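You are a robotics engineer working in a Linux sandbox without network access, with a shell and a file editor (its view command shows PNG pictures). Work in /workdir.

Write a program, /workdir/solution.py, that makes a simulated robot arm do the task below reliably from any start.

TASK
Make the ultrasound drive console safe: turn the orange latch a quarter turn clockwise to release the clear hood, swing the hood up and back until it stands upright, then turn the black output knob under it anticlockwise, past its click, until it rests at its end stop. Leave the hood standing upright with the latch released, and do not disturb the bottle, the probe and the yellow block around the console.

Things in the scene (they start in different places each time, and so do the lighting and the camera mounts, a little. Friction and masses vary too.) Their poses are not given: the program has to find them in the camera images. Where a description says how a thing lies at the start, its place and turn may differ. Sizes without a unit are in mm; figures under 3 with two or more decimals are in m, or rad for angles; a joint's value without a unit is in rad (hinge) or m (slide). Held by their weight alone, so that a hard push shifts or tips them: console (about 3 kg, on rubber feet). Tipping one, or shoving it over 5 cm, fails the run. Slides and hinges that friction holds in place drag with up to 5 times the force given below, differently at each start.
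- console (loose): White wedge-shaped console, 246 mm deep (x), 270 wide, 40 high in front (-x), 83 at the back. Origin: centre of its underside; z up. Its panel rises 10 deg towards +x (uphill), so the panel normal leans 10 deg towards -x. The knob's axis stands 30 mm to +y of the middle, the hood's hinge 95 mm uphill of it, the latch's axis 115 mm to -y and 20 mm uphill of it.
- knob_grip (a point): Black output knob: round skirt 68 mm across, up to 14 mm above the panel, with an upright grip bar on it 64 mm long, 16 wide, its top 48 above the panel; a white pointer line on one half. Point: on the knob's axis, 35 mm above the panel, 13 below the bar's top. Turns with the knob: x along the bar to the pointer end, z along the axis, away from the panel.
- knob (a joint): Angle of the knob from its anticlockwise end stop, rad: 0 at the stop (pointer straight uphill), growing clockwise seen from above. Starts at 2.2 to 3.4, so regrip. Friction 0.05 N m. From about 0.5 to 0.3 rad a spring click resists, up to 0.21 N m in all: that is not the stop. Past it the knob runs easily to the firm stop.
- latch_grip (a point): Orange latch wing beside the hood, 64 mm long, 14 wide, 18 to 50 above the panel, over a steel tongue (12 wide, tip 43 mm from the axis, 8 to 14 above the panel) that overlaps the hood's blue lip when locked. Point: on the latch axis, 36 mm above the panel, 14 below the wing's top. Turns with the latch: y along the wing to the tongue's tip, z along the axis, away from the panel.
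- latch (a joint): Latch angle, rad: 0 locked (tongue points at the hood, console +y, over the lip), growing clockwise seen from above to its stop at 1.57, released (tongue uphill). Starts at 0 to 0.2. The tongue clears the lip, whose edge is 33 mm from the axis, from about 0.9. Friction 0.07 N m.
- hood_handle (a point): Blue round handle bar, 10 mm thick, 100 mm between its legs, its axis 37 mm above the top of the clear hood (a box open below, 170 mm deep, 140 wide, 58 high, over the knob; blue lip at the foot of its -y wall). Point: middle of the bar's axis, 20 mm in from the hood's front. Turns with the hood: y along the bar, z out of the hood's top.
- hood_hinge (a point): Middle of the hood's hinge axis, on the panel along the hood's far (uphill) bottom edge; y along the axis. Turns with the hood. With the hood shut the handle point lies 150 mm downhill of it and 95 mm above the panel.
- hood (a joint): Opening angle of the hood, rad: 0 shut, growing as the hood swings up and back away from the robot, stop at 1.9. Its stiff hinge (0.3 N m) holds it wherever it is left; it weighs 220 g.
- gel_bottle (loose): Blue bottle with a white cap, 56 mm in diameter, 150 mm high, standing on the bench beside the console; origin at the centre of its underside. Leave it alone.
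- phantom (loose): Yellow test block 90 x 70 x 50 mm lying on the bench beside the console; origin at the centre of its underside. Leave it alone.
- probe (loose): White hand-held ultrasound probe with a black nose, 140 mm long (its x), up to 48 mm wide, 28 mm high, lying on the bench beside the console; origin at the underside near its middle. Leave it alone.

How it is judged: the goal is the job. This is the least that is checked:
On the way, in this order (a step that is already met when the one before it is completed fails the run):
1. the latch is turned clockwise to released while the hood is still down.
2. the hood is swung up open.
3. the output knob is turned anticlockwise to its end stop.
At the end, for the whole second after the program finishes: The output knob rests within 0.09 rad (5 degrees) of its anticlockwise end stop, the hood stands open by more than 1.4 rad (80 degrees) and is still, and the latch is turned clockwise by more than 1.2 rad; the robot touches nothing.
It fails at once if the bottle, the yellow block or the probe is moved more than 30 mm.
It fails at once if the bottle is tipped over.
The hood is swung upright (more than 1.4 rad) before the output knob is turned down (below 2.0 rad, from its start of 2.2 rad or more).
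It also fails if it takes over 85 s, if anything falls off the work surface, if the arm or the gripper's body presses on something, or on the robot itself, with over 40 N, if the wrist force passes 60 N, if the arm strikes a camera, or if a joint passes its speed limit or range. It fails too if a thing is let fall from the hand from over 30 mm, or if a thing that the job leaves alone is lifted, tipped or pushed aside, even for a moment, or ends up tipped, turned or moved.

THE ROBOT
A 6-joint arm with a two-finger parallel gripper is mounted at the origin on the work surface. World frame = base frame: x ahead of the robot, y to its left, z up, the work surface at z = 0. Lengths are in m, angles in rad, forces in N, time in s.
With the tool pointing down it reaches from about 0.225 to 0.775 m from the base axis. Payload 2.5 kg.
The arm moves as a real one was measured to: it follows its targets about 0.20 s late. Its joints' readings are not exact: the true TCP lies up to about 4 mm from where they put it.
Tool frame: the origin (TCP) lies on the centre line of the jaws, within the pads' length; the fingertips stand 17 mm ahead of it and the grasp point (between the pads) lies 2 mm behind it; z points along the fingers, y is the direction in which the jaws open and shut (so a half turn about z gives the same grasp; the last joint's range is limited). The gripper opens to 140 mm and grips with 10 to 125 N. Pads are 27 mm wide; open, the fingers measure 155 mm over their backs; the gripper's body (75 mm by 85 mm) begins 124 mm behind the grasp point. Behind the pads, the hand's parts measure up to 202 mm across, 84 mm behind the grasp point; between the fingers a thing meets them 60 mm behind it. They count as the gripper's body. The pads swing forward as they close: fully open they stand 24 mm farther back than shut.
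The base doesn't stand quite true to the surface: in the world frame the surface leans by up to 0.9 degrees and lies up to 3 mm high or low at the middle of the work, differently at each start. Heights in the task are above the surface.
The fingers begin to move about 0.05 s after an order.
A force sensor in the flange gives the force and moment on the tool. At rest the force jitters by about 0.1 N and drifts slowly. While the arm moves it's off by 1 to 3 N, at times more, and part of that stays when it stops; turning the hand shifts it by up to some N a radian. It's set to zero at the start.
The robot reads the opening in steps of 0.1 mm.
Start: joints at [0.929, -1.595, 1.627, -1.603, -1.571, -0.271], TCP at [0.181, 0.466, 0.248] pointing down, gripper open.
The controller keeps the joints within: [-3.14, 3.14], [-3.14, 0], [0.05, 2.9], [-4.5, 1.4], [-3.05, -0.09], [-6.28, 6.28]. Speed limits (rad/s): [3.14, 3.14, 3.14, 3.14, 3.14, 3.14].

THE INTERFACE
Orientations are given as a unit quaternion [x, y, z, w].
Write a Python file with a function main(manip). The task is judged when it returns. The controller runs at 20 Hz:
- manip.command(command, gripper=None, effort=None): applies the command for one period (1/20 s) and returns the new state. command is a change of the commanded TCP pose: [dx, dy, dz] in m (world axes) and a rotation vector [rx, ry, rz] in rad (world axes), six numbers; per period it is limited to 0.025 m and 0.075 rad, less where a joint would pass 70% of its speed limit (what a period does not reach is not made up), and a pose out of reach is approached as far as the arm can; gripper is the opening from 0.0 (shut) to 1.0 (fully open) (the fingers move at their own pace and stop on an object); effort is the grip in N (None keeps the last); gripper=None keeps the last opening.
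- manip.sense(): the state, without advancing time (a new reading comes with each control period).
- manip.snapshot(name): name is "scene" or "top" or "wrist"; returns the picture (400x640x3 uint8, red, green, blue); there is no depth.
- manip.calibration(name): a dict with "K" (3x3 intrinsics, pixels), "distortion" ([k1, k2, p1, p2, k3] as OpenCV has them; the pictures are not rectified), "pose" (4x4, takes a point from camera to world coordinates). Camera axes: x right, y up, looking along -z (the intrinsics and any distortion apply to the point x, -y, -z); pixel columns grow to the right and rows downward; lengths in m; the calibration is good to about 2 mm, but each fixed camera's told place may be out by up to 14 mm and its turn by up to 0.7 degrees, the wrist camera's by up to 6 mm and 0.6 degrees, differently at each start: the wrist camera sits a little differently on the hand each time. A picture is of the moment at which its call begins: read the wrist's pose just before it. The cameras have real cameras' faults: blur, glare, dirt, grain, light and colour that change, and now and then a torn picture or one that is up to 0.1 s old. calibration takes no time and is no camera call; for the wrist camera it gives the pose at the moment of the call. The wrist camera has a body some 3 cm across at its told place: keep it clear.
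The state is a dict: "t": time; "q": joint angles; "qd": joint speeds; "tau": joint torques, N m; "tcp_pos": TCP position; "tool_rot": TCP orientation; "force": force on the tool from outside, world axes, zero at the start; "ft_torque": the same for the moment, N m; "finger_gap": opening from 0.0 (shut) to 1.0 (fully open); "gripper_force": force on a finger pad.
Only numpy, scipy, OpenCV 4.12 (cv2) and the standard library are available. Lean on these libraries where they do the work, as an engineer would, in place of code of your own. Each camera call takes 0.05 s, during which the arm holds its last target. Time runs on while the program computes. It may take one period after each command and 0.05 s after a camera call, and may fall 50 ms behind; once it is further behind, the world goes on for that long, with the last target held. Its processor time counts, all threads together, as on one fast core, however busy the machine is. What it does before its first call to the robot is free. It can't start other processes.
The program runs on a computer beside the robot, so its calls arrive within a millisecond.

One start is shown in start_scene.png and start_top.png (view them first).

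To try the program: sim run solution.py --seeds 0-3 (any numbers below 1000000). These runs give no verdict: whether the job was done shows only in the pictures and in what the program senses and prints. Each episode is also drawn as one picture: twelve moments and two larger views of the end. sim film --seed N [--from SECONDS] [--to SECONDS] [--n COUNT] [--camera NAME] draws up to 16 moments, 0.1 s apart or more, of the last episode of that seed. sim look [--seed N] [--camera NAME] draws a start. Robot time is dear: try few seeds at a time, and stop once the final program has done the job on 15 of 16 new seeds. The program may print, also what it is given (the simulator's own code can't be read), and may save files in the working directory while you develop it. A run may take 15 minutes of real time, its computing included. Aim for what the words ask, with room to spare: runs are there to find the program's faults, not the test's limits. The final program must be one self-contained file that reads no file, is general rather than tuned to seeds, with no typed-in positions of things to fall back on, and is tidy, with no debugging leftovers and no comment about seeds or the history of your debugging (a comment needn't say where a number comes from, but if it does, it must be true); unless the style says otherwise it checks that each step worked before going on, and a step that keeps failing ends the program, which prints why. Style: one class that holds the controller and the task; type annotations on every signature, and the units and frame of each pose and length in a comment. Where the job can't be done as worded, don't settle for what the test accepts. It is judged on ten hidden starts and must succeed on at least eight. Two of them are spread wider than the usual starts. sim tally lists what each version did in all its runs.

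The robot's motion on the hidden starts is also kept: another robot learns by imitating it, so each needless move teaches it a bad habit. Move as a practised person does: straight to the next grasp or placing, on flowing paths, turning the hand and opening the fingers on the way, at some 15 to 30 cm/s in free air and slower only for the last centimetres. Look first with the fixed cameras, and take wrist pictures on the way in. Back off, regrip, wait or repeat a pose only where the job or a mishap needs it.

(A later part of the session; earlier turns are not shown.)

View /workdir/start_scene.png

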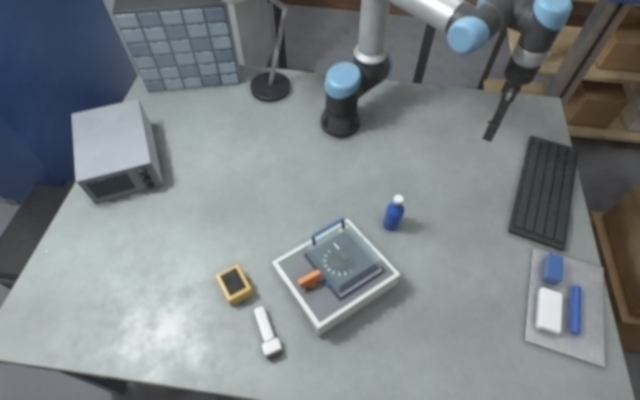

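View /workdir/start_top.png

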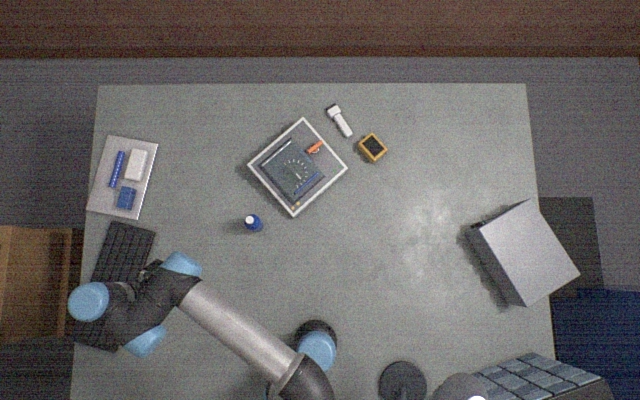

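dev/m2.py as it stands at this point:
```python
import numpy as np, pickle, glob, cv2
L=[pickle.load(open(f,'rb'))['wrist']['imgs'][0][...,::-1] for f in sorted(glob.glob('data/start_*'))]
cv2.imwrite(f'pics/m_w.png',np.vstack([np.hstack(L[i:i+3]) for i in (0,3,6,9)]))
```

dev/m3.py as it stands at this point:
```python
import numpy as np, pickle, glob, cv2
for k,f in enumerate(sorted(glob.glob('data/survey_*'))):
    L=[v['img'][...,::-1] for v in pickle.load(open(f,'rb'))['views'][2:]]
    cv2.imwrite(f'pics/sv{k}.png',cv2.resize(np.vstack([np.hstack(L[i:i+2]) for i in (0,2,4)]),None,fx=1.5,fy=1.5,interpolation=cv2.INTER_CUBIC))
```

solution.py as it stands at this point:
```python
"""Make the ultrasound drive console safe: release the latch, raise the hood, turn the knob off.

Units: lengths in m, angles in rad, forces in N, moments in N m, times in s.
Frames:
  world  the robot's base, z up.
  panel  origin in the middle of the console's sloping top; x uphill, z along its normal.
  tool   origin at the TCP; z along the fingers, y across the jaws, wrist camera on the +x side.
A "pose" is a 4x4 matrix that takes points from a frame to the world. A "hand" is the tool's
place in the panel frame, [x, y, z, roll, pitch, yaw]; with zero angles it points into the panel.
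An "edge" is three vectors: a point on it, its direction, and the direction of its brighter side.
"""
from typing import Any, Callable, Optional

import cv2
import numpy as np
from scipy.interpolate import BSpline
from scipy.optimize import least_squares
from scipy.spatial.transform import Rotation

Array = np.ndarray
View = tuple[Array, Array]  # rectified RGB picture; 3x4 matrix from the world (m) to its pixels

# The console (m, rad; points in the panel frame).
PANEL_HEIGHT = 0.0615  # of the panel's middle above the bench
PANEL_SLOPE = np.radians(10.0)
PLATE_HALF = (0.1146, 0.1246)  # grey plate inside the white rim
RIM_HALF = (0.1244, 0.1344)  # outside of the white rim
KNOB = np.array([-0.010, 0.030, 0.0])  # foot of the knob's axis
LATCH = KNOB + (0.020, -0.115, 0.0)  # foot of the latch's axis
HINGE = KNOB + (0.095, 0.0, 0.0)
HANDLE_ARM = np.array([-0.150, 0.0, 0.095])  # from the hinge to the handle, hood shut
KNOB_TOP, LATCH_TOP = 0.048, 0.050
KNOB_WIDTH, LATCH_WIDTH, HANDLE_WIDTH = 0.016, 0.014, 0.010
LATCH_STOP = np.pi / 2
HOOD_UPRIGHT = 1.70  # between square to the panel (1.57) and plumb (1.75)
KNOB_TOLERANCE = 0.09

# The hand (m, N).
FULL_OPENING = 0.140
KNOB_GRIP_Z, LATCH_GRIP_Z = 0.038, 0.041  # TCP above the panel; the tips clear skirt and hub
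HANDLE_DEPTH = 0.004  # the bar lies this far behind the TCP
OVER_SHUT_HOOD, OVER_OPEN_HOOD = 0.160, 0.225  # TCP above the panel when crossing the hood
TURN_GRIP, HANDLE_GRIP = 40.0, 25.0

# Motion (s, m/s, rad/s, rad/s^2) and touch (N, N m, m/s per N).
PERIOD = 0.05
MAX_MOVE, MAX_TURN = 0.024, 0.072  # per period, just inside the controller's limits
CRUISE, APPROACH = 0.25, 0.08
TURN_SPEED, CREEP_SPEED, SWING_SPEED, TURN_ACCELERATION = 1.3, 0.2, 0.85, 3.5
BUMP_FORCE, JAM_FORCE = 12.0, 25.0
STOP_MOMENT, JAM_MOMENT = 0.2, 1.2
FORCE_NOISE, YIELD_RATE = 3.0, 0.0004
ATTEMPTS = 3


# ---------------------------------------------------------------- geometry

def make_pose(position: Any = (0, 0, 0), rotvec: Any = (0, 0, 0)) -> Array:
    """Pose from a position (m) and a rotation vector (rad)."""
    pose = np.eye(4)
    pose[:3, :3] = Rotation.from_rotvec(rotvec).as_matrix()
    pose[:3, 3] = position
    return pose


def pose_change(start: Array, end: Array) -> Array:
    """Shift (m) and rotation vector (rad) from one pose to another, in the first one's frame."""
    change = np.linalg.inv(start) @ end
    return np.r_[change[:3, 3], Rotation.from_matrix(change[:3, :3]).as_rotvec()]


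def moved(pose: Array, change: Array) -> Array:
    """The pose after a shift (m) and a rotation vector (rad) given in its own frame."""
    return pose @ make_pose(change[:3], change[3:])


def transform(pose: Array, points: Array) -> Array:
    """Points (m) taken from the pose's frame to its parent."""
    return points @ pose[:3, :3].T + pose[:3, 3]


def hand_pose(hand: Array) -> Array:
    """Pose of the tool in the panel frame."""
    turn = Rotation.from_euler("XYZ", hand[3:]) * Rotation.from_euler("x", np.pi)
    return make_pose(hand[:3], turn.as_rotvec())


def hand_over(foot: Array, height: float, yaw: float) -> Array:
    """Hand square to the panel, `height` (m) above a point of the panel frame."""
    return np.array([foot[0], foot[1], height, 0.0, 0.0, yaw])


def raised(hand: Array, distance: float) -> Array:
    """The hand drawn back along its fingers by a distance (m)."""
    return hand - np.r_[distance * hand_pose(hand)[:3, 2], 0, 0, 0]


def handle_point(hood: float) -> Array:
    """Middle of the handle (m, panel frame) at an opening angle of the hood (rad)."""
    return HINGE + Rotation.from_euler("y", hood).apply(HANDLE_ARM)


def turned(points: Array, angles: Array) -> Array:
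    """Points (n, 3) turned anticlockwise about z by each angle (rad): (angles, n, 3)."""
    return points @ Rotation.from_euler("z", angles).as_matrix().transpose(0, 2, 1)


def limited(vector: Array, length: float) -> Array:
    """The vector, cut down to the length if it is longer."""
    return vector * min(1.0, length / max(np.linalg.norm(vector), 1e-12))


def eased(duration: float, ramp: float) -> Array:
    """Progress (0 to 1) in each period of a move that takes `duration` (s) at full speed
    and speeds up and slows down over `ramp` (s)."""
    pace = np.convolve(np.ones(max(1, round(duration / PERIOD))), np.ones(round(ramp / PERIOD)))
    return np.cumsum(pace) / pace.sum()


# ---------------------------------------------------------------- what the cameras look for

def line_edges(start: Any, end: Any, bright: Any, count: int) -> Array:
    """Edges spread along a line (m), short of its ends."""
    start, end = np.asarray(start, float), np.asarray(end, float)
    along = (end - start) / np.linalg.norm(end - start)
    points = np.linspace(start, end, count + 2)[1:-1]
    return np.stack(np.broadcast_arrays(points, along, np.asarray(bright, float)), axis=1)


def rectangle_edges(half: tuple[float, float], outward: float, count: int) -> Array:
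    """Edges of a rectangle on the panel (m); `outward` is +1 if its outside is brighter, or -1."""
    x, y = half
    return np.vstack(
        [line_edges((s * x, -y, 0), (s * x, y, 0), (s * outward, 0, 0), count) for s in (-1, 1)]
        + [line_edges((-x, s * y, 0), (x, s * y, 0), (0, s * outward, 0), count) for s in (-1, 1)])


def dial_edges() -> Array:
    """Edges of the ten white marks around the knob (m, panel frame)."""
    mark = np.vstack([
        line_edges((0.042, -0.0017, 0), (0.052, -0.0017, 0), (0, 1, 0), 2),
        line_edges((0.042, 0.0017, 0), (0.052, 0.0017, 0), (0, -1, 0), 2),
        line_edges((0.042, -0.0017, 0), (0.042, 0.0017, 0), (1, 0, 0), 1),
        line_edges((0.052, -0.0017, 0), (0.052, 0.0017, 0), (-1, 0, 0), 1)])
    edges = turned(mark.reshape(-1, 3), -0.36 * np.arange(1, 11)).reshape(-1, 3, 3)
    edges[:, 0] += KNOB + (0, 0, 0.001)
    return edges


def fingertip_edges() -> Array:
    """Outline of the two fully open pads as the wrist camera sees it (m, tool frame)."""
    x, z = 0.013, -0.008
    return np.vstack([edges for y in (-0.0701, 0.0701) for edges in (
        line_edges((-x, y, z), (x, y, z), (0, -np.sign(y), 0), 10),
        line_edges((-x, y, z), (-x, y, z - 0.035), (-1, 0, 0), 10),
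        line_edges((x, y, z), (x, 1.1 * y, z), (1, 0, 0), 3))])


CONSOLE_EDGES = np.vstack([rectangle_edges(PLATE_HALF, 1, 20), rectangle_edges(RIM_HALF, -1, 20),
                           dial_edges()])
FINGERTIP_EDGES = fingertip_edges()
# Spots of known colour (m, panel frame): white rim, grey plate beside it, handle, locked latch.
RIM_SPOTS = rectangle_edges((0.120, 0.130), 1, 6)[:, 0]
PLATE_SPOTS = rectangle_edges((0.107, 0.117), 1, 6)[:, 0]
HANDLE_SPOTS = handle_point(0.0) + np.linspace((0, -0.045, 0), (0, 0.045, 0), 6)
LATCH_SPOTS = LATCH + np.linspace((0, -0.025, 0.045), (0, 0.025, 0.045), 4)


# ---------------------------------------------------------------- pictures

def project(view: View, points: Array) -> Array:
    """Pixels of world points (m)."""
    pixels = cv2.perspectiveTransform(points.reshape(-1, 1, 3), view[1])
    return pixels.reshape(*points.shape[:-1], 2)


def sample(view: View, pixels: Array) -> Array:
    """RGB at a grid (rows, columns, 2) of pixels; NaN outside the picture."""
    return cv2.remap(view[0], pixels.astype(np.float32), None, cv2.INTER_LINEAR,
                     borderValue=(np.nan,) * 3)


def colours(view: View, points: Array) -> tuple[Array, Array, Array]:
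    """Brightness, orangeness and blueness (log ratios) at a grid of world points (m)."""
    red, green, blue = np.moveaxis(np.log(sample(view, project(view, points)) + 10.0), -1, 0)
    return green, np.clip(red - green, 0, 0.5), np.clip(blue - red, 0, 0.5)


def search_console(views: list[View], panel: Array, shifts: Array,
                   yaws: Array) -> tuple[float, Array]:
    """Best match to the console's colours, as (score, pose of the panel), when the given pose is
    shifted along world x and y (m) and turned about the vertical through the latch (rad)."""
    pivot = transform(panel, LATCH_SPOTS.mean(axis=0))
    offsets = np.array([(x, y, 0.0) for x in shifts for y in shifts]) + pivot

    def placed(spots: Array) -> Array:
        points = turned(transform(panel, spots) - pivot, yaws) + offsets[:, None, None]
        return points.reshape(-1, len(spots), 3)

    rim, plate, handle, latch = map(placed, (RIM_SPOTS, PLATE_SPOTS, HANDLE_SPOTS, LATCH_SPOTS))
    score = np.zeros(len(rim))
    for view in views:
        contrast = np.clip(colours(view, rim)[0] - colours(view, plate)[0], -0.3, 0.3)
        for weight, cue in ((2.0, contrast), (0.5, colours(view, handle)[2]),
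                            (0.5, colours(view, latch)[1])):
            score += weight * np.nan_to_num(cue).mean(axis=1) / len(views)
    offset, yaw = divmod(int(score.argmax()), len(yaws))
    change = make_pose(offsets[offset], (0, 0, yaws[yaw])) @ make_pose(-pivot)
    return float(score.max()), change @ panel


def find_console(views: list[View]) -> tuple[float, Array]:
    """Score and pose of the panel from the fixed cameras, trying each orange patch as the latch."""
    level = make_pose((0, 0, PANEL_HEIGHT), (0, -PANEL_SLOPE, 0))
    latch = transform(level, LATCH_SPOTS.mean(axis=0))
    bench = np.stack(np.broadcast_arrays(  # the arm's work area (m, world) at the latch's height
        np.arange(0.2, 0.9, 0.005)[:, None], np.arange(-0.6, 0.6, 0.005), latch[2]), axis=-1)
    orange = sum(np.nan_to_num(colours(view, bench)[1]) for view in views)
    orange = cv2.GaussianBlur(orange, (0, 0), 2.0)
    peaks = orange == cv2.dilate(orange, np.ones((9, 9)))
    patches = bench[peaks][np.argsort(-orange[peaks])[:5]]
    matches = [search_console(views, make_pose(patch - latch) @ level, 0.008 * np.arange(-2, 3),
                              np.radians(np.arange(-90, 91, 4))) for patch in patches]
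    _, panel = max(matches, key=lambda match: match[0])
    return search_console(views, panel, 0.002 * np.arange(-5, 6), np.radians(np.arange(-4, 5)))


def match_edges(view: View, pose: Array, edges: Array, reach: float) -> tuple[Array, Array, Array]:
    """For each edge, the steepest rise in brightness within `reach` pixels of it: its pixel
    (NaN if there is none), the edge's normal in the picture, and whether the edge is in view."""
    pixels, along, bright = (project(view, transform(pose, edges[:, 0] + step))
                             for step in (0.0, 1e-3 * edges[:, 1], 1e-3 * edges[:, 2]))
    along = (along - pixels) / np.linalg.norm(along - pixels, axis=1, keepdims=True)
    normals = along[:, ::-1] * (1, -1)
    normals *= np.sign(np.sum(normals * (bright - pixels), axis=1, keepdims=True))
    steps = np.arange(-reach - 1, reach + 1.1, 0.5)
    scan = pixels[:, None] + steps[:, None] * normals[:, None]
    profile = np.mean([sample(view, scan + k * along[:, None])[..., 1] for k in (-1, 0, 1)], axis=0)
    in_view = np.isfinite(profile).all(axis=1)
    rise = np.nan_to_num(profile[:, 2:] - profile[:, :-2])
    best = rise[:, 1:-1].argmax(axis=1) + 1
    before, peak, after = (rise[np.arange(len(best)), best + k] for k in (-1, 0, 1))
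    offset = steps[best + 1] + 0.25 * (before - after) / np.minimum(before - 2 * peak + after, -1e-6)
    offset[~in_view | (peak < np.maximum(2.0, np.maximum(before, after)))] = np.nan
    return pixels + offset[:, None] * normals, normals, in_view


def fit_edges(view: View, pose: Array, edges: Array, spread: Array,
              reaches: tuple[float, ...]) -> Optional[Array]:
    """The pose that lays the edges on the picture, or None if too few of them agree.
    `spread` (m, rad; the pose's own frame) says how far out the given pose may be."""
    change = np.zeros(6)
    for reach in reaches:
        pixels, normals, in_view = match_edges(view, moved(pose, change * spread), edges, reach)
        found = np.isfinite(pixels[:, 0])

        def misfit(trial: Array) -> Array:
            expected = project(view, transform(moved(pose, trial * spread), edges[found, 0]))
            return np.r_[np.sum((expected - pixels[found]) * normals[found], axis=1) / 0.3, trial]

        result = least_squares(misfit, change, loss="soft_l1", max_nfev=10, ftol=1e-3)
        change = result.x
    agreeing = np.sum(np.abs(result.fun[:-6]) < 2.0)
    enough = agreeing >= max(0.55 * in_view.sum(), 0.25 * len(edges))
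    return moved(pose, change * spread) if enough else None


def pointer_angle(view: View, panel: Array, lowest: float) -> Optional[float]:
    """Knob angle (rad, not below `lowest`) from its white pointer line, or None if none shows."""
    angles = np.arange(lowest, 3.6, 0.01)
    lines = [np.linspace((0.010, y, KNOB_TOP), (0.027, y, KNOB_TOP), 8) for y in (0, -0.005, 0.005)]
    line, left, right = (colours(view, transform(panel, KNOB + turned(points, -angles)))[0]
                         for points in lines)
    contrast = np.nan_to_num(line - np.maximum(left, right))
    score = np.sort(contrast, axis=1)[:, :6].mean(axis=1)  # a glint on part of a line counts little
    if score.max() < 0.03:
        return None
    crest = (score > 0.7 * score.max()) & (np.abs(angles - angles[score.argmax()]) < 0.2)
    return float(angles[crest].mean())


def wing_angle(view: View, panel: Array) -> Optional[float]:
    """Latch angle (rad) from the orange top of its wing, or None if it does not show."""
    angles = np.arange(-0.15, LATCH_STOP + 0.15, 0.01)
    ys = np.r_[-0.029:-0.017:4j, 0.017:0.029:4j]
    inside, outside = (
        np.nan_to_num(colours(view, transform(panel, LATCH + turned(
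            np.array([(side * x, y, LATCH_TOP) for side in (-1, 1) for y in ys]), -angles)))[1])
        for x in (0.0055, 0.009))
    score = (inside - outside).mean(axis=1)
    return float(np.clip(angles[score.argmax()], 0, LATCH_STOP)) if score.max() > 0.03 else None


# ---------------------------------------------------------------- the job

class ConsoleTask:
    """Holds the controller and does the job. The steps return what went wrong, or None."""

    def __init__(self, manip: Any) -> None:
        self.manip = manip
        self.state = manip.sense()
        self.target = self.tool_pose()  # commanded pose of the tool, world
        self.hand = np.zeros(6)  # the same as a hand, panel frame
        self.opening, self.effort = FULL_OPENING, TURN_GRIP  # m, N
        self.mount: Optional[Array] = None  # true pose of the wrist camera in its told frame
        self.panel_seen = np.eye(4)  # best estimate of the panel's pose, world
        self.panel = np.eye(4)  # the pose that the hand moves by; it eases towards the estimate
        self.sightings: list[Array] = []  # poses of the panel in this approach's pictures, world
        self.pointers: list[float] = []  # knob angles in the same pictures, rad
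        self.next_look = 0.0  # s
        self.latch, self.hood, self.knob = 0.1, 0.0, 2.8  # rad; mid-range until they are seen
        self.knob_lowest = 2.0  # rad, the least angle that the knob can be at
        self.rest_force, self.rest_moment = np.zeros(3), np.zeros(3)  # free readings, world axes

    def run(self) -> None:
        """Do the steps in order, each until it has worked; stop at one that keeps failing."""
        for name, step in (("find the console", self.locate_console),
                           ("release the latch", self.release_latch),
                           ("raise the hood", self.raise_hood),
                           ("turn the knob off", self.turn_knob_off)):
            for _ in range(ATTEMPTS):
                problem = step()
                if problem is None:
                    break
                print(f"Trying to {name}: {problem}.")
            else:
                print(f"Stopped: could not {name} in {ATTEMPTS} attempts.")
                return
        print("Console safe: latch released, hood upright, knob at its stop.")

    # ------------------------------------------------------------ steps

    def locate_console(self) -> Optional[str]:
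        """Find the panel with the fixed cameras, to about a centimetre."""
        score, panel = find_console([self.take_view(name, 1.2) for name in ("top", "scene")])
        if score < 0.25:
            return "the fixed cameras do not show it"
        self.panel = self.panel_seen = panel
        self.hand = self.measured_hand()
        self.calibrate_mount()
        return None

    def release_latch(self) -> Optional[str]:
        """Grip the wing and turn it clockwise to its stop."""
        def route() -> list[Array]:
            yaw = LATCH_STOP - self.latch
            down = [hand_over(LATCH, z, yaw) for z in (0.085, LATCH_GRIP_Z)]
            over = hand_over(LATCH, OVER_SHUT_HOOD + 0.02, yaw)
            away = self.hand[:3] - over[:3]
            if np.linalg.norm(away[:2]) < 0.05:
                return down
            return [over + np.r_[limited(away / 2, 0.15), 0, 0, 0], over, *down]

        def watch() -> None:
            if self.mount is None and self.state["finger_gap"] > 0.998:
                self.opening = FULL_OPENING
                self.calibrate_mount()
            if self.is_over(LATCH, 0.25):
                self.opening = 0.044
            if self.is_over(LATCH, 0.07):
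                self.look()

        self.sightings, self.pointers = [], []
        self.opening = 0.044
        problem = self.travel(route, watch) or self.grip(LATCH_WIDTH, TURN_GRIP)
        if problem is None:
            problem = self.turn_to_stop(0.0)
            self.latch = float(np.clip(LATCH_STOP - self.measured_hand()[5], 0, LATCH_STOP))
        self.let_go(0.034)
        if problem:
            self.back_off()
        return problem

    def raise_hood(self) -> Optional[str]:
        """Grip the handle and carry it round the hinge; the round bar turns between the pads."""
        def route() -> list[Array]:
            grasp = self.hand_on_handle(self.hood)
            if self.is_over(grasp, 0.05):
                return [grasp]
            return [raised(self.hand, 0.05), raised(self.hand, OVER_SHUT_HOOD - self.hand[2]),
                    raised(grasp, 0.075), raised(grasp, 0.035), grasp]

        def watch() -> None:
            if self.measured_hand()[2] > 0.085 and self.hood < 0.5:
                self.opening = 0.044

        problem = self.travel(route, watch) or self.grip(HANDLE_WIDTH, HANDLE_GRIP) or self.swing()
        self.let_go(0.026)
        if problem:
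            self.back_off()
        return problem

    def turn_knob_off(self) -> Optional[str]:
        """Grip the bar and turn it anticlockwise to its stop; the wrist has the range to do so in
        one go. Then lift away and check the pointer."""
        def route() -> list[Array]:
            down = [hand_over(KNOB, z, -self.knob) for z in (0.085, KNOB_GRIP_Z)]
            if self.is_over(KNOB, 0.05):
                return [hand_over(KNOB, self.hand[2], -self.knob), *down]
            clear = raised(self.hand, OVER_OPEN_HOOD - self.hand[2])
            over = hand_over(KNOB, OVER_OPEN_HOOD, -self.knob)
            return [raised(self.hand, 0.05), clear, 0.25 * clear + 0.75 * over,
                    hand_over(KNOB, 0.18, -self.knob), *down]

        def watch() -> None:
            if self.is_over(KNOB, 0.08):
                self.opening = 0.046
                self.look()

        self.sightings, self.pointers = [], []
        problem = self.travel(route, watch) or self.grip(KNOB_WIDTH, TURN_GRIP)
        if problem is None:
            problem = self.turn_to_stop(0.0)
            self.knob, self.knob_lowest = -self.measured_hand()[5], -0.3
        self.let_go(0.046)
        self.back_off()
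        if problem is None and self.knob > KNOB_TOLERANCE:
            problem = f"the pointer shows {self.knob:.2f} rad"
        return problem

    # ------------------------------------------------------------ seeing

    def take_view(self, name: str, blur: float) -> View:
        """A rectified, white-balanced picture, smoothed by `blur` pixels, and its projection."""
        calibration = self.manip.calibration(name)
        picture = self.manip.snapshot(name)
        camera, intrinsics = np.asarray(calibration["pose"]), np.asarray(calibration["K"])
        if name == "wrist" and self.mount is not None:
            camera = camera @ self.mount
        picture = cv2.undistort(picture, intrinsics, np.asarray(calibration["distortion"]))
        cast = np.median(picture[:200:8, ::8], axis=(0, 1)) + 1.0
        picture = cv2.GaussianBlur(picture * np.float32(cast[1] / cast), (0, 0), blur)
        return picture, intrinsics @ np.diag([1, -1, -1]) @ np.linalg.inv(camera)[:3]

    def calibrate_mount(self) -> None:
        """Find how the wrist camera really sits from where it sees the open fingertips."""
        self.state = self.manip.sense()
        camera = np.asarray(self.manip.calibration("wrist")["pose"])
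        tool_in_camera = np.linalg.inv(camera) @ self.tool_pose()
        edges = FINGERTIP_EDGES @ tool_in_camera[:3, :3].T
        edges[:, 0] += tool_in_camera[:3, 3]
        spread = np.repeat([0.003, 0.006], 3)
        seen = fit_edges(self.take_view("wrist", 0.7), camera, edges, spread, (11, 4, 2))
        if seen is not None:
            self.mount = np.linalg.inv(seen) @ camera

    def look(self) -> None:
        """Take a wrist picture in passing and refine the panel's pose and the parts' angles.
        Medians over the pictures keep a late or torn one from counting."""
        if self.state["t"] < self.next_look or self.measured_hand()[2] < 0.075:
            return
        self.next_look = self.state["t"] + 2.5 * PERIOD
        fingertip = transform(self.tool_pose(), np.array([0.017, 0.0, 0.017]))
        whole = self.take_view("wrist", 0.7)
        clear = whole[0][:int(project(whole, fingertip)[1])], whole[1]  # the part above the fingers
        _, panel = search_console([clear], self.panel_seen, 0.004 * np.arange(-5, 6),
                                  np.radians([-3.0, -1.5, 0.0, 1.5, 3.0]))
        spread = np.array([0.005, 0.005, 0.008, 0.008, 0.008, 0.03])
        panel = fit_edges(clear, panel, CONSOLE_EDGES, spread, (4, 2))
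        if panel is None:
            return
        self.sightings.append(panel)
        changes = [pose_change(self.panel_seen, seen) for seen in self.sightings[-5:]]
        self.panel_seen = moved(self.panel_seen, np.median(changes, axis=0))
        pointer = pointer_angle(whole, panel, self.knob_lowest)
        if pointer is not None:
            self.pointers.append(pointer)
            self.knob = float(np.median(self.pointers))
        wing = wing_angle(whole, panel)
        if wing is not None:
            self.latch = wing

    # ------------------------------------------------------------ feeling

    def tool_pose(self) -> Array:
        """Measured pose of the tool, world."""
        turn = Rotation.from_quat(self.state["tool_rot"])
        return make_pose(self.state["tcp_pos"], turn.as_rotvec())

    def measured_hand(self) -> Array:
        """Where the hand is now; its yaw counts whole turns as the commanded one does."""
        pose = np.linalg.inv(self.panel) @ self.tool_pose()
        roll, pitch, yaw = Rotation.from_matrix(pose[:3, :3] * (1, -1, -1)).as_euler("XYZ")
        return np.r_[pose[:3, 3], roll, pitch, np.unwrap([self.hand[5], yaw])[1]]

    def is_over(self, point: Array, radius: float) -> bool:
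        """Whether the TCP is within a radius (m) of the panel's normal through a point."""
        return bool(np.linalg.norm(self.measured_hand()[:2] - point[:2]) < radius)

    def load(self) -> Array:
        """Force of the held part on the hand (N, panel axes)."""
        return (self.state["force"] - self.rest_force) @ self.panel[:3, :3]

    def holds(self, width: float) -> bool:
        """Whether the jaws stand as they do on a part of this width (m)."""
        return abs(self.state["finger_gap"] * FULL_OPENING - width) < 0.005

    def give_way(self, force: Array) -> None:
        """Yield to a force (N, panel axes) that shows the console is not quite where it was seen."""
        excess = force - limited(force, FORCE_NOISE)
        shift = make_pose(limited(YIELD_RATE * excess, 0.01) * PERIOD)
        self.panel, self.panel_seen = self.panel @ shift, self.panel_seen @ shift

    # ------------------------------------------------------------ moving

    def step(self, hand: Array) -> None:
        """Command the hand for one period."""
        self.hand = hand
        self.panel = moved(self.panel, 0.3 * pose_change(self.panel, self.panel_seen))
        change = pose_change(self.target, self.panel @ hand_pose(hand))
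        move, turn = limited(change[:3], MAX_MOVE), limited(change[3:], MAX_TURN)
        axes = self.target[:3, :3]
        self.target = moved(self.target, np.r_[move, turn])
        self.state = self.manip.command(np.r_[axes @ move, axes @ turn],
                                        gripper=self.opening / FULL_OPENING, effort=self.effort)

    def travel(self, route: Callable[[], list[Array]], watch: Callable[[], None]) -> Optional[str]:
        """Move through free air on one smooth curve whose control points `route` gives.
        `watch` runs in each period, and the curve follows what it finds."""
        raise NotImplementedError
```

```bash
cd /workdir; python3 - <<'E'
s=open('solution.py').read()
s=s[:s.index('    def travel(self')]
s+='''    def travel(self, route: Callable[[Array], list[Array]],
               watch: Callable[[], None]) -> Optional[str]:
        """Move through free air on one smooth curve. `route` gives its control points (hands) from
        the hand it starts at; `watch` runs in each period, and the curve follows what it finds."""
        start, rest = self.hand, self.state["force"]
        points = np.array([start, *route(start)])
        schedule = curve_schedule(points)
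        index, then = 0.0, self.state["t"]
        while index < len(schedule) + 1.0 / PERIOD:
            points += 0.4 * (np.array([start, *route(start)]) - points)
            keeping_up = self.step(schedule[min(round(index), len(schedule) - 1)] @ points)
            if np.linalg.norm(self.state["force"] - rest) > BUMP_FORCE:
                self.step(self.measured_hand())
                return "the hand met something on the way"
            error = self.measured_hand() - points[-1]
            if np.linalg.norm(error[:3]) < 0.002 and np.linalg.norm(error[3:]) < 0.03:
                self.hand = points[-1]
                return None
            watch()
            now = self.manip.sense()["t"]
            if keeping_up:  # a picture takes a period; the next command makes up for it
                index += min((now - then) / PERIOD, 2.0)
            then = now
        return "the arm does not reach the place"

    def back_off(self) -> None:
        """Draw the hand back along its fingers, taking a fresh look on the way."""
        self.sightings, self.pointers = [], []
        self.travel(lambda start: [raised(start, 0.09)], self.look)

    def grip(self, width: float, effort: float) -> Optional[str]:
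        """Close the jaws gently on a part of this width (m) with this effort (N)."""
        self.rest_force, self.rest_moment = self.state["force"], self.state["ft_torque"]
        self.effort = effort
        for _ in range(round(1.0 / PERIOD)):
            self.opening = max(0.0, self.opening - 0.008)
            self.step(self.hand)
            self.give_way(self.load() * (1, 1, 0))
            if self.state["gripper_force"] > 0.6 * effort and self.holds(width):
                self.opening = 0.0
                return None
        return f"the jaws closed to {1000 * FULL_OPENING * self.state['finger_gap']:.0f} mm"

    def let_go(self, opening: float) -> None:
        """Open the jaws to this width (m) and stay until they are nearly there."""
        self.opening = opening
        for _ in range(round(0.5 / PERIOD)):
            self.step(self.hand)
            if self.state["finger_gap"] * FULL_OPENING > opening - 0.008:
                return

    def turn_to_stop(self, direction: float, width: float) -> Optional[str]:
        """Turn the held part (of this width, m) anticlockwise (+1) or clockwise (-1) until its stop
        is felt. Both the latch's and the knob's stop lie at a hand yaw of zero."""
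        speed, drags = 0.0, []
        while (left := -direction * self.hand[5]) > -0.25:
            braking = np.sqrt(2 * TURN_ACCELERATION * max(left - 0.06, 0.0))
            speed = min(speed + TURN_ACCELERATION * PERIOD, TURN_SPEED, max(braking, CREEP_SPEED))
            self.step(self.hand + (0, 0, 0, 0, 0, direction * speed * PERIOD))
            self.give_way(self.load() * (1, 1, 0))
            yaw = self.measured_hand()[5]
            drag = -direction * (self.state["ft_torque"] - self.rest_moment) @ self.panel[:3, 2]
            drags.append(drag)
            at_stop = -direction * yaw < 0.06 and drag > np.median(drags) + STOP_MOMENT
            if at_stop or drag > JAM_MOMENT or np.linalg.norm(self.load()) > JAM_FORCE:
                self.hand = np.r_[self.hand[:5], yaw]
                return None if at_stop else f"it jammed {abs(yaw):.2f} rad from its stop"
            if self.state["finger_gap"] * FULL_OPENING < width / 2:
                return "it slipped out of the jaws"
        return "no stop was felt"

    def hand_on_handle(self, hood: float) -> Array:
        """The hand that holds the handle at this hood angle (rad). Where the open hood's handle is
        near the end of the arm's reach, the hand leans towards the robot as the hood rises."""
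        reach = np.linalg.norm(transform(self.panel, handle_point(HOOD_UPRIGHT))[:2])
        lean = np.interp(reach, (0.75, 0.90), (0.0, 0.25)) * hood / HOOD_UPRIGHT
        return raised(np.r_[handle_point(hood), 0.0, -lean, -np.pi / 2], -HANDLE_DEPTH)

    def swing(self) -> Optional[str]:
        """Carry the held handle round the hinge until the hood stands upright."""
        first, sweep = self.hood, HOOD_UPRIGHT - self.hood
        progress = np.r_[eased(sweep / SWING_SPEED, 0.5), np.ones(round(1.0 / PERIOD))]
        for angle in first + sweep * progress:
            self.step(self.hand_on_handle(angle))
            if not self.holds(HANDLE_WIDTH):
                return "the handle slipped out of the jaws"
            arm = (raised(self.measured_hand(), HANDLE_DEPTH)[:3] - HINGE) * (1, 0, 1)
            self.hood = float(np.arctan2(np.cross(HANDLE_ARM, arm)[1], HANDLE_ARM @ arm))
            load, along = self.load(), np.cross((0, 1, 0), arm) / np.linalg.norm(arm)
            if np.linalg.norm(load) > JAM_FORCE:
                self.hand = self.measured_hand()
                return f"the hood jammed at {self.hood:.2f} rad"
            self.give_way(load - along * (load @ along))
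            if self.hood > HOOD_UPRIGHT - 0.02:
                return None
        return f"the hood only came up to {self.hood:.2f} rad"


def main(manip: Any) -> None:
    """Entry point."""
    ConsoleTask(manip).run()
'''
def rep(a,b):
    global s
    assert s.count(a)==1,a
    s=s.replace(a,b)
rep('''    def step(self, hand: Array) -> None:
        """Command the hand for one period."""''','''    def step(self, hand: Array) -> bool:
        """Command the hand for one period; say whether the target came close to it."""''')
rep('''effort=self.effort)
''','''effort=self.effort)
        return bool(np.linalg.norm(change[3:]) < 2 * MAX_TURN)
''')
rep('''# ---------------------------------------------------------------- what the cameras''','''def curve_schedule(points: Array) -> Array:
    """Weights of the control points (hands), one row per period, that run along their B-spline
    at cruising speed and slow down for its last centimetres."""
    degree = min(3, len(points) - 1)
    knots = np.pad(np.linspace(0, 1, len(points) - degree + 1), degree, mode="edge")
    weights = BSpline(knots, np.eye(len(points)), degree)
    along = np.linspace(0, 1, 200)
    steps = np.diff(weights(along) @ points, axis=0)
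    lengths, turns = np.linalg.norm(steps[:, :3], axis=1), np.linalg.norm(steps[:, 3:], axis=1)
    speeds = np.interp(lengths.sum() - np.cumsum(lengths), (0.015, 0.08), (APPROACH, CRUISE))
    clock = np.r_[0, np.cumsum(np.maximum(lengths / speeds, turns / TURN_SPEED))]
    return weights(np.interp(clock[-1] * eased(clock[-1], 0.3), clock, along))


# ---------------------------------------------------------------- what the cameras''')
rep('''        def route() -> list[Array]:
            yaw = LATCH''','''        def route(start: Array) -> list[Array]:
            yaw = LATCH''')
rep("away = self.hand[:3] - over[:3]","away = start[:3] - over[:3]")
rep('''        def route() -> list[Array]:
            grasp = self.hand_on_handle(self.hood)
            if self.is_over(grasp, 0.05):
                return [grasp]
            return [raised(self.hand, 0.05), raised(self.hand, OVER_SHUT_HOOD - self.hand[2]),''','''        def route(start: Array) -> list[Array]:
            grasp = self.hand_on_handle(self.hood)
            if np.linalg.norm(start[:2] - grasp[:2]) < 0.05:
                return [raised(grasp, 0.05), grasp]
            return [raised(start, 0.05), raised(start, OVER_SHUT_HOOD - start[2]),''')
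rep('''        def route() -> list[Array]:
            down = [hand_over(KNOB, z, -self.knob) for z in (0.085, KNOB_GRIP_Z)]
            if self.is_over(KNOB, 0.05):
                return [hand_over(KNOB, self.hand[2], -self.knob), *down]
            clear = raised(self.hand, OVER_OPEN_HOOD - self.hand[2])
            over = hand_over(KNOB, OVER_OPEN_HOOD, -self.knob)
            return [raised(self.hand, 0.05), clear,''','''        def route(start: Array) -> list[Array]:
            down = [hand_over(KNOB, z, -self.knob) for z in (0.085, KNOB_GRIP_Z)]
            if np.linalg.norm(start[:2] - KNOB[:2]) < 0.05:
                return [hand_over(KNOB, start[2], -self.knob), *down]
            clear = raised(start, OVER_OPEN_HOOD - start[2])
            over = hand_over(KNOB, OVER_OPEN_HOOD, -self.knob)
            return [raised(start, 0.05), clear,''')
rep('''self.turn_to_stop(0.0)
            self.latch''','''self.turn_to_stop(-1.0, LATCH_WIDTH)
            self.latch''')
rep('''self.turn_to_stop(0.0)
            self.knob''','''self.turn_to_stop(1.0, KNOB_WIDTH)
            self.knob''')
rep('''            if self.mount is None and self.state["finger_gap"] > 0.998:
                self.opening = FULL_OPENING
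                self.calibrate_mount()
            if self.is_over(LATCH, 0.25):
                self.opening = 0.044
''','''            if self.is_over(LATCH, 0.3):
                self.opening = 0.044
            elif self.mount is None and self.state["t"] >= self.next_look:
                self.calibrate_mount()
''')
rep('''        self.sightings, self.pointers = [], []
        self.opening = 0.044
''','''        self.sightings, self.pointers = [], []
''')
rep('''        self.state = self.manip.sense()
        camera =''','''        self.state = self.manip.sense()
        self.next_look = self.state["t"] + 0.3
        camera =''')
open('solution.py','w').write(s)
E
cat > dev/off.py <<'E'
import sys,pickle,glob,time;sys.path.insert(0,'.')
from solution import *
np.set_printoptions(precision=2,suppress=True,linewidth=200)
class Fake:
    def __init__(s,v): s.v=v
    def sense(s): return dict(s.v['wrist']['state'])
    def calibration(s,n): return s.v[n]['cal']
    def snapshot(s,n): return s.v[n]['img']
if __name__=='__main__':
  for f in sorted(glob.glob('data/start_*')):
    d=pickle.load(open(f,'rb'));L=[]
    for k in range(3):
        m=Fake({n:dict(cal=d[n]['cal'],img=d[n]['imgs'][k],state=d['state']) for n in('top','scene','wrist')});T=ConsoleTask(m)
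        t=time.process_time();sc,P=find_console([T.take_view(n,1.2) for n in('top','scene')]);t1=time.process_time();T.calibrate_mount()
        L.append(None if T.mount is None else pose_change(np.eye(4),T.mount)*1000)
    print('%.2f'%sc,P[:2,3]*1000,'%.2f %.3f'%(t1-t,time.process_time()-t1),*L)
  for f in sorted(glob.glob('data/survey_*')):
    D=pickle.load(open(f,'rb'));V=D['views'];m=Fake({v['name']:v for v in V[:3]});T=ConsoleTask(m);T.locate_console();P0=T.panel
    print('coarse',pose_change(D['P'],T.panel)*1000,'mount',pose_change(D['M'],T.mount)*1000)
    for v in V[3:]:
        m.v['wrist']=v;T.state=m.sense();T.sightings=[];T.pointers=[];T.panel_seen=P0;T.next_look=0;t=time.process_time();T.look()
        print('   ',len(T.sightings),pose_change(D['P'],T.panel_seen)*1000,np.array(T.pointers),'%.2f'%T.latch,'%.3f'%(time.process_time()-t))
E
OMP_NUM_THREADS=1 OPENBLAS_NUM_THREADS=1 python3 dev/off.py
```

```text
0.57 [580.22 -17.17] 0.04 0.018 [-2.36  1.76 -1.33  9.03 -7.92 -7.38] [-2.32  1.79 -1.32  8.85 -7.77 -7.42] [-2.24  1.78 -1.35  8.89 -7.4  -7.46]
0.62 [623.91  22.88] 0.04 0.018 [-0.5   3.44  1.93  3.06  0.84  4.56] [-0.51  3.45  1.92  3.03  0.81  4.6 ] [-0.56  3.37  1.96  3.4   0.52  4.51]
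0.38 [559.42  72.99] 0.04 0.017 [ 4.2   2.75 -0.67 -1.49 -2.69 -4.62] [ 4.07  2.65 -0.64 -0.94 -3.27 -4.65] [ 4.46  2.92 -0.68 -2.56 -1.69 -5.46]
0.70 [525.62 -73.85] 0.04 0.016 [-0.38 -0.18 -3.01  3.38 -5.4  -2.39] [-0.35 -0.19 -2.99  3.44 -5.26 -2.48] [-0.34 -0.21 -3.    3.56 -5.18 -2.44]
0.74 [627.22 -36.17] 0.04 0.016 [-1.2  -5.27  0.96  1.92 -1.3   2.05] [-1.36 -5.34  0.96  2.27 -1.99  2.15] [-1.3  -5.28  0.94  2.07 -1.73  2.22]
0.61 [574.43 -91.71] 0.04 0.017 [-0.11 -3.96  3.36  6.94 -3.22 -9.51] [-0.08 -3.94  3.33  6.84 -3.12 -9.58] [-0.1  -4.05  3.36  7.44 -3.19 -9.5 ]
0.66 [ 536.52 -134.22] 0.04 0.016 [-1.2   1.57 -4.57 -1.45 -1.14 -5.7 ] [-1.13  1.79 -4.56 -2.43 -0.7  -5.36] [-1.23  1.56 -4.58 -1.35 -1.2  -5.44]
0.60 [519.09 208.32] 0.04 0.017 [ 2.15  0.83 -1.89 -0.55 -0.36 -6.29] [ 2.1   0.85 -1.91 -0.58 -0.56 -6.11] [ 2.05  0.81 -1.9  -0.36 -0.76 -6.03]
0.55 [498.47  57.27] 0.04 0.017 [ 3.28  1.46 -1.22  1.31  4.08  2.54] [ 3.34  1.54 -1.26  0.99  4.3   2.5 ] [ 3.24  1.53 -1.23  0.98  3.88  2.5 ]
0.40 [653.8   73.81] 0.04 0.017 [-2.47 -0.02 -1.68 -0.18 -2.17 -1.18] [-2.5  -0.12 -1.65  0.39 -2.16 -0.89] [-2.54 -0.15 -1.62  0.48 -2.44 -1.11]
0.73 [498.16 -43.43] 0.04 0.019 [ 4.15  2.54  3.29 -0.41 -3.01 -5.46] [ 4.16  2.52  3.3  -0.34 -2.97 -5.5 ] [ 4.15  2.5   3.29 -0.23 -2.99 -5.46]
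0.33 [489.47 -43.73] 0.04 0.019 [-1.8   3.18  2.54  3.74  1.04  3.38] [-1.33  3.48  2.52  2.02  2.84  2.34] [-1.33  3.51  2.47  1.91  2.94  2.46]
coarse [ 4.11 -3.62 -0.07  2.67  9.59 11.59] mount [ 0.13  0.46 -0.86 -1.61  0.91  1.22]
    1 [-0.35 -0.49 -1.59  1.61  4.18  0.98] [2.98] 0.13 0.020
    1 [-0.15 -0.14 -1.89  0.08  3.93  2.3 ] [2.97] 0.13 0.021
    1 [-0.47  0.3  -1.53  1.04  2.48  1.57] [2.96] 0.14 0.020
    1 [ 0.48  0.34 -1.47  1.32  3.01  1.35] [2.98] 0.14 0.020
    1 [ 0.62 -0.2  -1.4  -1.83  1.74  0.77] [2.98] 0.14 0.019
coarse [ 11.72  23.59  -1.24   8.11 -16.93  10.75] mount [-0.13  1.47 -0.76 -7.32  0.45  3.47]
    1 [-0.41 -1.89 -1.12 -0.8   0.82  3.84] [2.44] 0.06 0.019
    1 [-0.39 -1.11 -1.73 -3.18  4.16  3.88] [2.44] 0.05 0.019
    1 [-1.5   0.22 -0.8   3.91  9.94  3.88] [2.44] 0.05 0.018
    1 [ 0.79  1.48 -1.14  4.17 -0.77  4.06] [2.44] 0.06 0.019
    1 [ 1.56 -0.31 -0.29  2.91 -5.85  1.03] [2.45] 0.05 0.018
coarse [  9.33   2.33  -3.81  -8.51  -7.56 -14.85] mount [ 0.06 -0.77  0.3   3.44  1.07  2.99]
    0 [  9.33   2.33  -3.81  -8.51  -7.56 -14.85] [] 0.10 0.019
    1 [-0.45  0.48 -0.17  7.45  3.47  2.78] [2.85] 0.06 0.020
    1 [ 0.32  0.34  0.14  1.95 -6.81  2.65] [2.85] 0.06 0.019
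    1 [ 0.67 -0.33  0.48 -8.41 -2.13  1.82] [2.85] 0.07 0.020
    1 [-0.23 -0.17  0.52 -2.11  3.02  1.5 ] [2.85] 0.08 0.020
coarse [14.24 13.75 -1.93 -5.48 -3.98  6.54] mount [-0.93 -0.14  0.28  0.96 -2.83  4.61]
    1 [0.2  0.21 0.49 2.27 0.77 5.5 ] [3.02] 0.08 0.016
    1 [-0.2   0.31  0.22  2.09  1.55  5.63] [3.01] 0.08 0.022
    1 [ 0.24 -0.26  0.47  0.75  0.95  5.86] [3.02] 0.08 0.017
    1 [ 0.43 -0.07  0.93 -3.33  2.38  5.06] [3.02] 0.07 0.017
    1 [0.02 0.19 0.75 2.13 4.16 5.28] [3.01] 0.08 0.017
```

```bash
cd /workdir; python3 - <<'E'
s=open('solution.py').read()
def rep(a,b):
    global s
    assert s.count(a)==1,a
    s=s.replace(a,b)
rep('''    return search_console(views, panel, 0.002 * np.arange(-5, 6), np.radians(np.arange(-4, 5)))
''','''    # The cameras' told poses disagree by a centimetre or two: match each alone, take the middle.
    scores, panels = zip(*(search_console([view], panel, 0.003 * np.arange(-12, 13),
                                          np.radians(np.arange(-6, 7, 1.5))) for view in views))
    change = np.average([pose_change(panel, own) for own in panels], axis=0,
                        weights=np.maximum(scores, 1e-3))
    return max(scores), moved(panel, change)
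''')
rep("0.004 * np.arange(-5, 6),","0.004 * np.arange(-8, 9),")
rep("if score < 0.25:","if score < 0.35:")
open('solution.py','w').write(s)
s=s.replace("    enough =","    if len(edges)>100: print('      agree',agreeing,found.sum(),in_view.sum(),len(edges))\n    enough =")
open('dev/solution.py','w').write(s)
E
cd dev; sed "s#sys.path.insert(0,'.')#pass#" off.py > off2.py; cd ..; OMP_NUM_THREADS=1 OPENBLAS_NUM_THREADS=1 python3 dev/off2.py | cut -c1-110; rm dev/solution.py
```

```text
0.82 [568.28 -14.36] 0.06 0.017 [-2.36  1.76 -1.33  9.03 -7.92 -7.38] [-2.32  1.79 -1.32  8.85 -7.77 -7.42] [-
0.97 [613.83  24.44] 0.07 0.019 [-0.5   3.44  1.93  3.06  0.84  4.56] [-0.51  3.45  1.92  3.03  0.81  4.6 ] [-
0.92 [544.76  65.36] 0.07 0.018 [ 4.2   2.75 -0.67 -1.49 -2.69 -4.62] [ 4.07  2.65 -0.64 -0.94 -3.27 -4.65] [ 
1.00 [526.66 -74.66] 0.06 0.018 [-0.38 -0.18 -3.01  3.38 -5.4  -2.39] [-0.35 -0.19 -2.99  3.44 -5.26 -2.48] [-
0.90 [628.24 -36.1 ] 0.06 0.017 [-1.2  -5.27  0.96  1.92 -1.3   2.05] [-1.36 -5.34  0.96  2.27 -1.99  2.15] [-
1.00 [573.38 -92.41] 0.06 0.016 [-0.11 -3.96  3.36  6.94 -3.22 -9.51] [-0.08 -3.94  3.33  6.84 -3.12 -9.58] [-
0.89 [ 539.54 -134.06] 0.07 0.018 [-1.2   1.57 -4.57 -1.45 -1.14 -5.7 ] [-1.13  1.79 -4.56 -2.43 -0.7  -5.36] 
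0.91 [516.74 207.01] 0.06 0.017 [ 2.15  0.83 -1.89 -0.55 -0.36 -6.29] [ 2.1   0.85 -1.91 -0.58 -0.56 -6.11] [ 
0.81 [503.35  55.33] 0.06 0.017 [ 3.28  1.46 -1.22  1.31  4.08  2.54] [ 3.34  1.54 -1.26  0.99  4.3   2.5 ] [ 
0.71 [659.19  71.43] 0.06 0.017 [-2.47 -0.02 -1.68 -0.18 -2.17 -1.18] [-2.5  -0.12 -1.65  0.39 -2.16 -0.89] [-
0.94 [497.99 -41.4 ] 0.07 0.021 [ 4.15  2.54  3.29 -0.41 -3.01 -5.46] [ 4.16  2.52  3.3  -0.34 -2.97 -5.5 ] [ 
0.60 [491.34 -44.04] 0.06 0.017 [-1.8   3.18  2.54  3.74  1.04  3.38] [-1.33  3.48  2.52  2.02  2.84  2.34] [-
coarse [ 4.9  -4.67 -0.21  1.52  9.6   5.25] mount [ 0.13  0.46 -0.86 -1.61  0.91  1.22]
      agree 157 157 157 220
    1 [-0.34 -0.51 -1.44  0.85  4.15  1.02] [2.98] 0.13 0.024
      agree 166 169 170 220
    1 [-0.14 -0.15 -1.86 -0.07  3.68  2.22] [2.97] 0.13 0.023
      agree 107 108 108 220
    1 [-0.47  0.31 -1.52  1.    2.59  1.57] [2.96] 0.14 0.022
      agree 156 159 160 220
    1 [ 0.48  0.34 -1.45  1.41  2.64  1.39] [2.98] 0.14 0.023
      agree 145 147 148 220
    1 [ 0.62 -0.21 -1.41 -1.53  1.81  0.78] [2.98] 0.14 0.022
coarse [ -2.25  15.04   0.93   6.67 -16.9    2.14] mount [-0.13  1.47 -0.76 -7.32  0.45  3.47]
      agree 151 151 151 220
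    1 [-0.42 -1.88 -1.11 -0.23  1.    3.76] [2.44] 0.06 0.020
      agree 163 163 163 220
    1 [-0.4  -1.11 -1.7  -2.97  3.98  3.91] [2.44] 0.05 0.020
      agree 121 122 122 220
    1 [-1.5   0.21 -0.8   4.24  9.73  3.88] [2.45] 0.05 0.020
      agree 168 168 169 220
    1 [ 0.78  1.48 -1.09  5.09 -0.79  4.09] [2.44] 0.06 0.020
      agree 129 129 132 220
    1 [ 1.56 -0.31 -0.24  3.33 -6.71  0.96] [2.45] 0.05 0.021
coarse [-2.74  3.01 -1.78 -3.43 -7.47 14.63] mount [ 0.06 -0.77  0.3   3.44  1.07  2.99]
      agree 148 155 155 220
    1 [-0.52  0.62  0.18  4.5   1.53  3.09] [2.83] 0.07 0.022
      agree 74 96 163 220
    0 [-2.74  3.01 -1.78 -3.43 -7.47 14.63] [] 0.07 0.021
      agree 118 120 121 220
    1 [ 0.32  0.33  0.16  2.15 -6.6   2.64] [2.85] 0.06 0.020
      agree 164 164 165 220
    1 [ 0.67 -0.33  0.47 -8.58 -2.1   1.85] [2.85] 0.07 0.021
      agree 122 132 134 220
    1 [-0.21 -0.18  0.42 -1.89  5.09  1.2 ] [2.85] 0.08 0.022
coarse [ 5.51 12.61 -0.41 -3.98 -3.95 15.13] mount [-0.93 -0.14  0.28  0.96 -2.83  4.61]
      agree 152 152 152 220
    1 [0.19 0.21 0.4  3.57 0.29 5.38] [3.02] 0.08 0.018
      agree 164 164 164 220
    1 [-0.2   0.31  0.23  2.1   1.48  5.65] [3.01] 0.08 0.020
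      agree 108 109 110 220
    1 [ 0.24 -0.27  0.47  1.06  0.77  5.8 ] [3.03] 0.07 0.022
      agree 167 168 169 220
    1 [ 0.43 -0.07  0.93 -3.25  2.5   5.04] [3.02] 0.07 0.018
      agree 149 149 151 220
    1 [0.02 0.2  0.74 1.84 4.26 5.36] [3.01] 0.08 0.018
```

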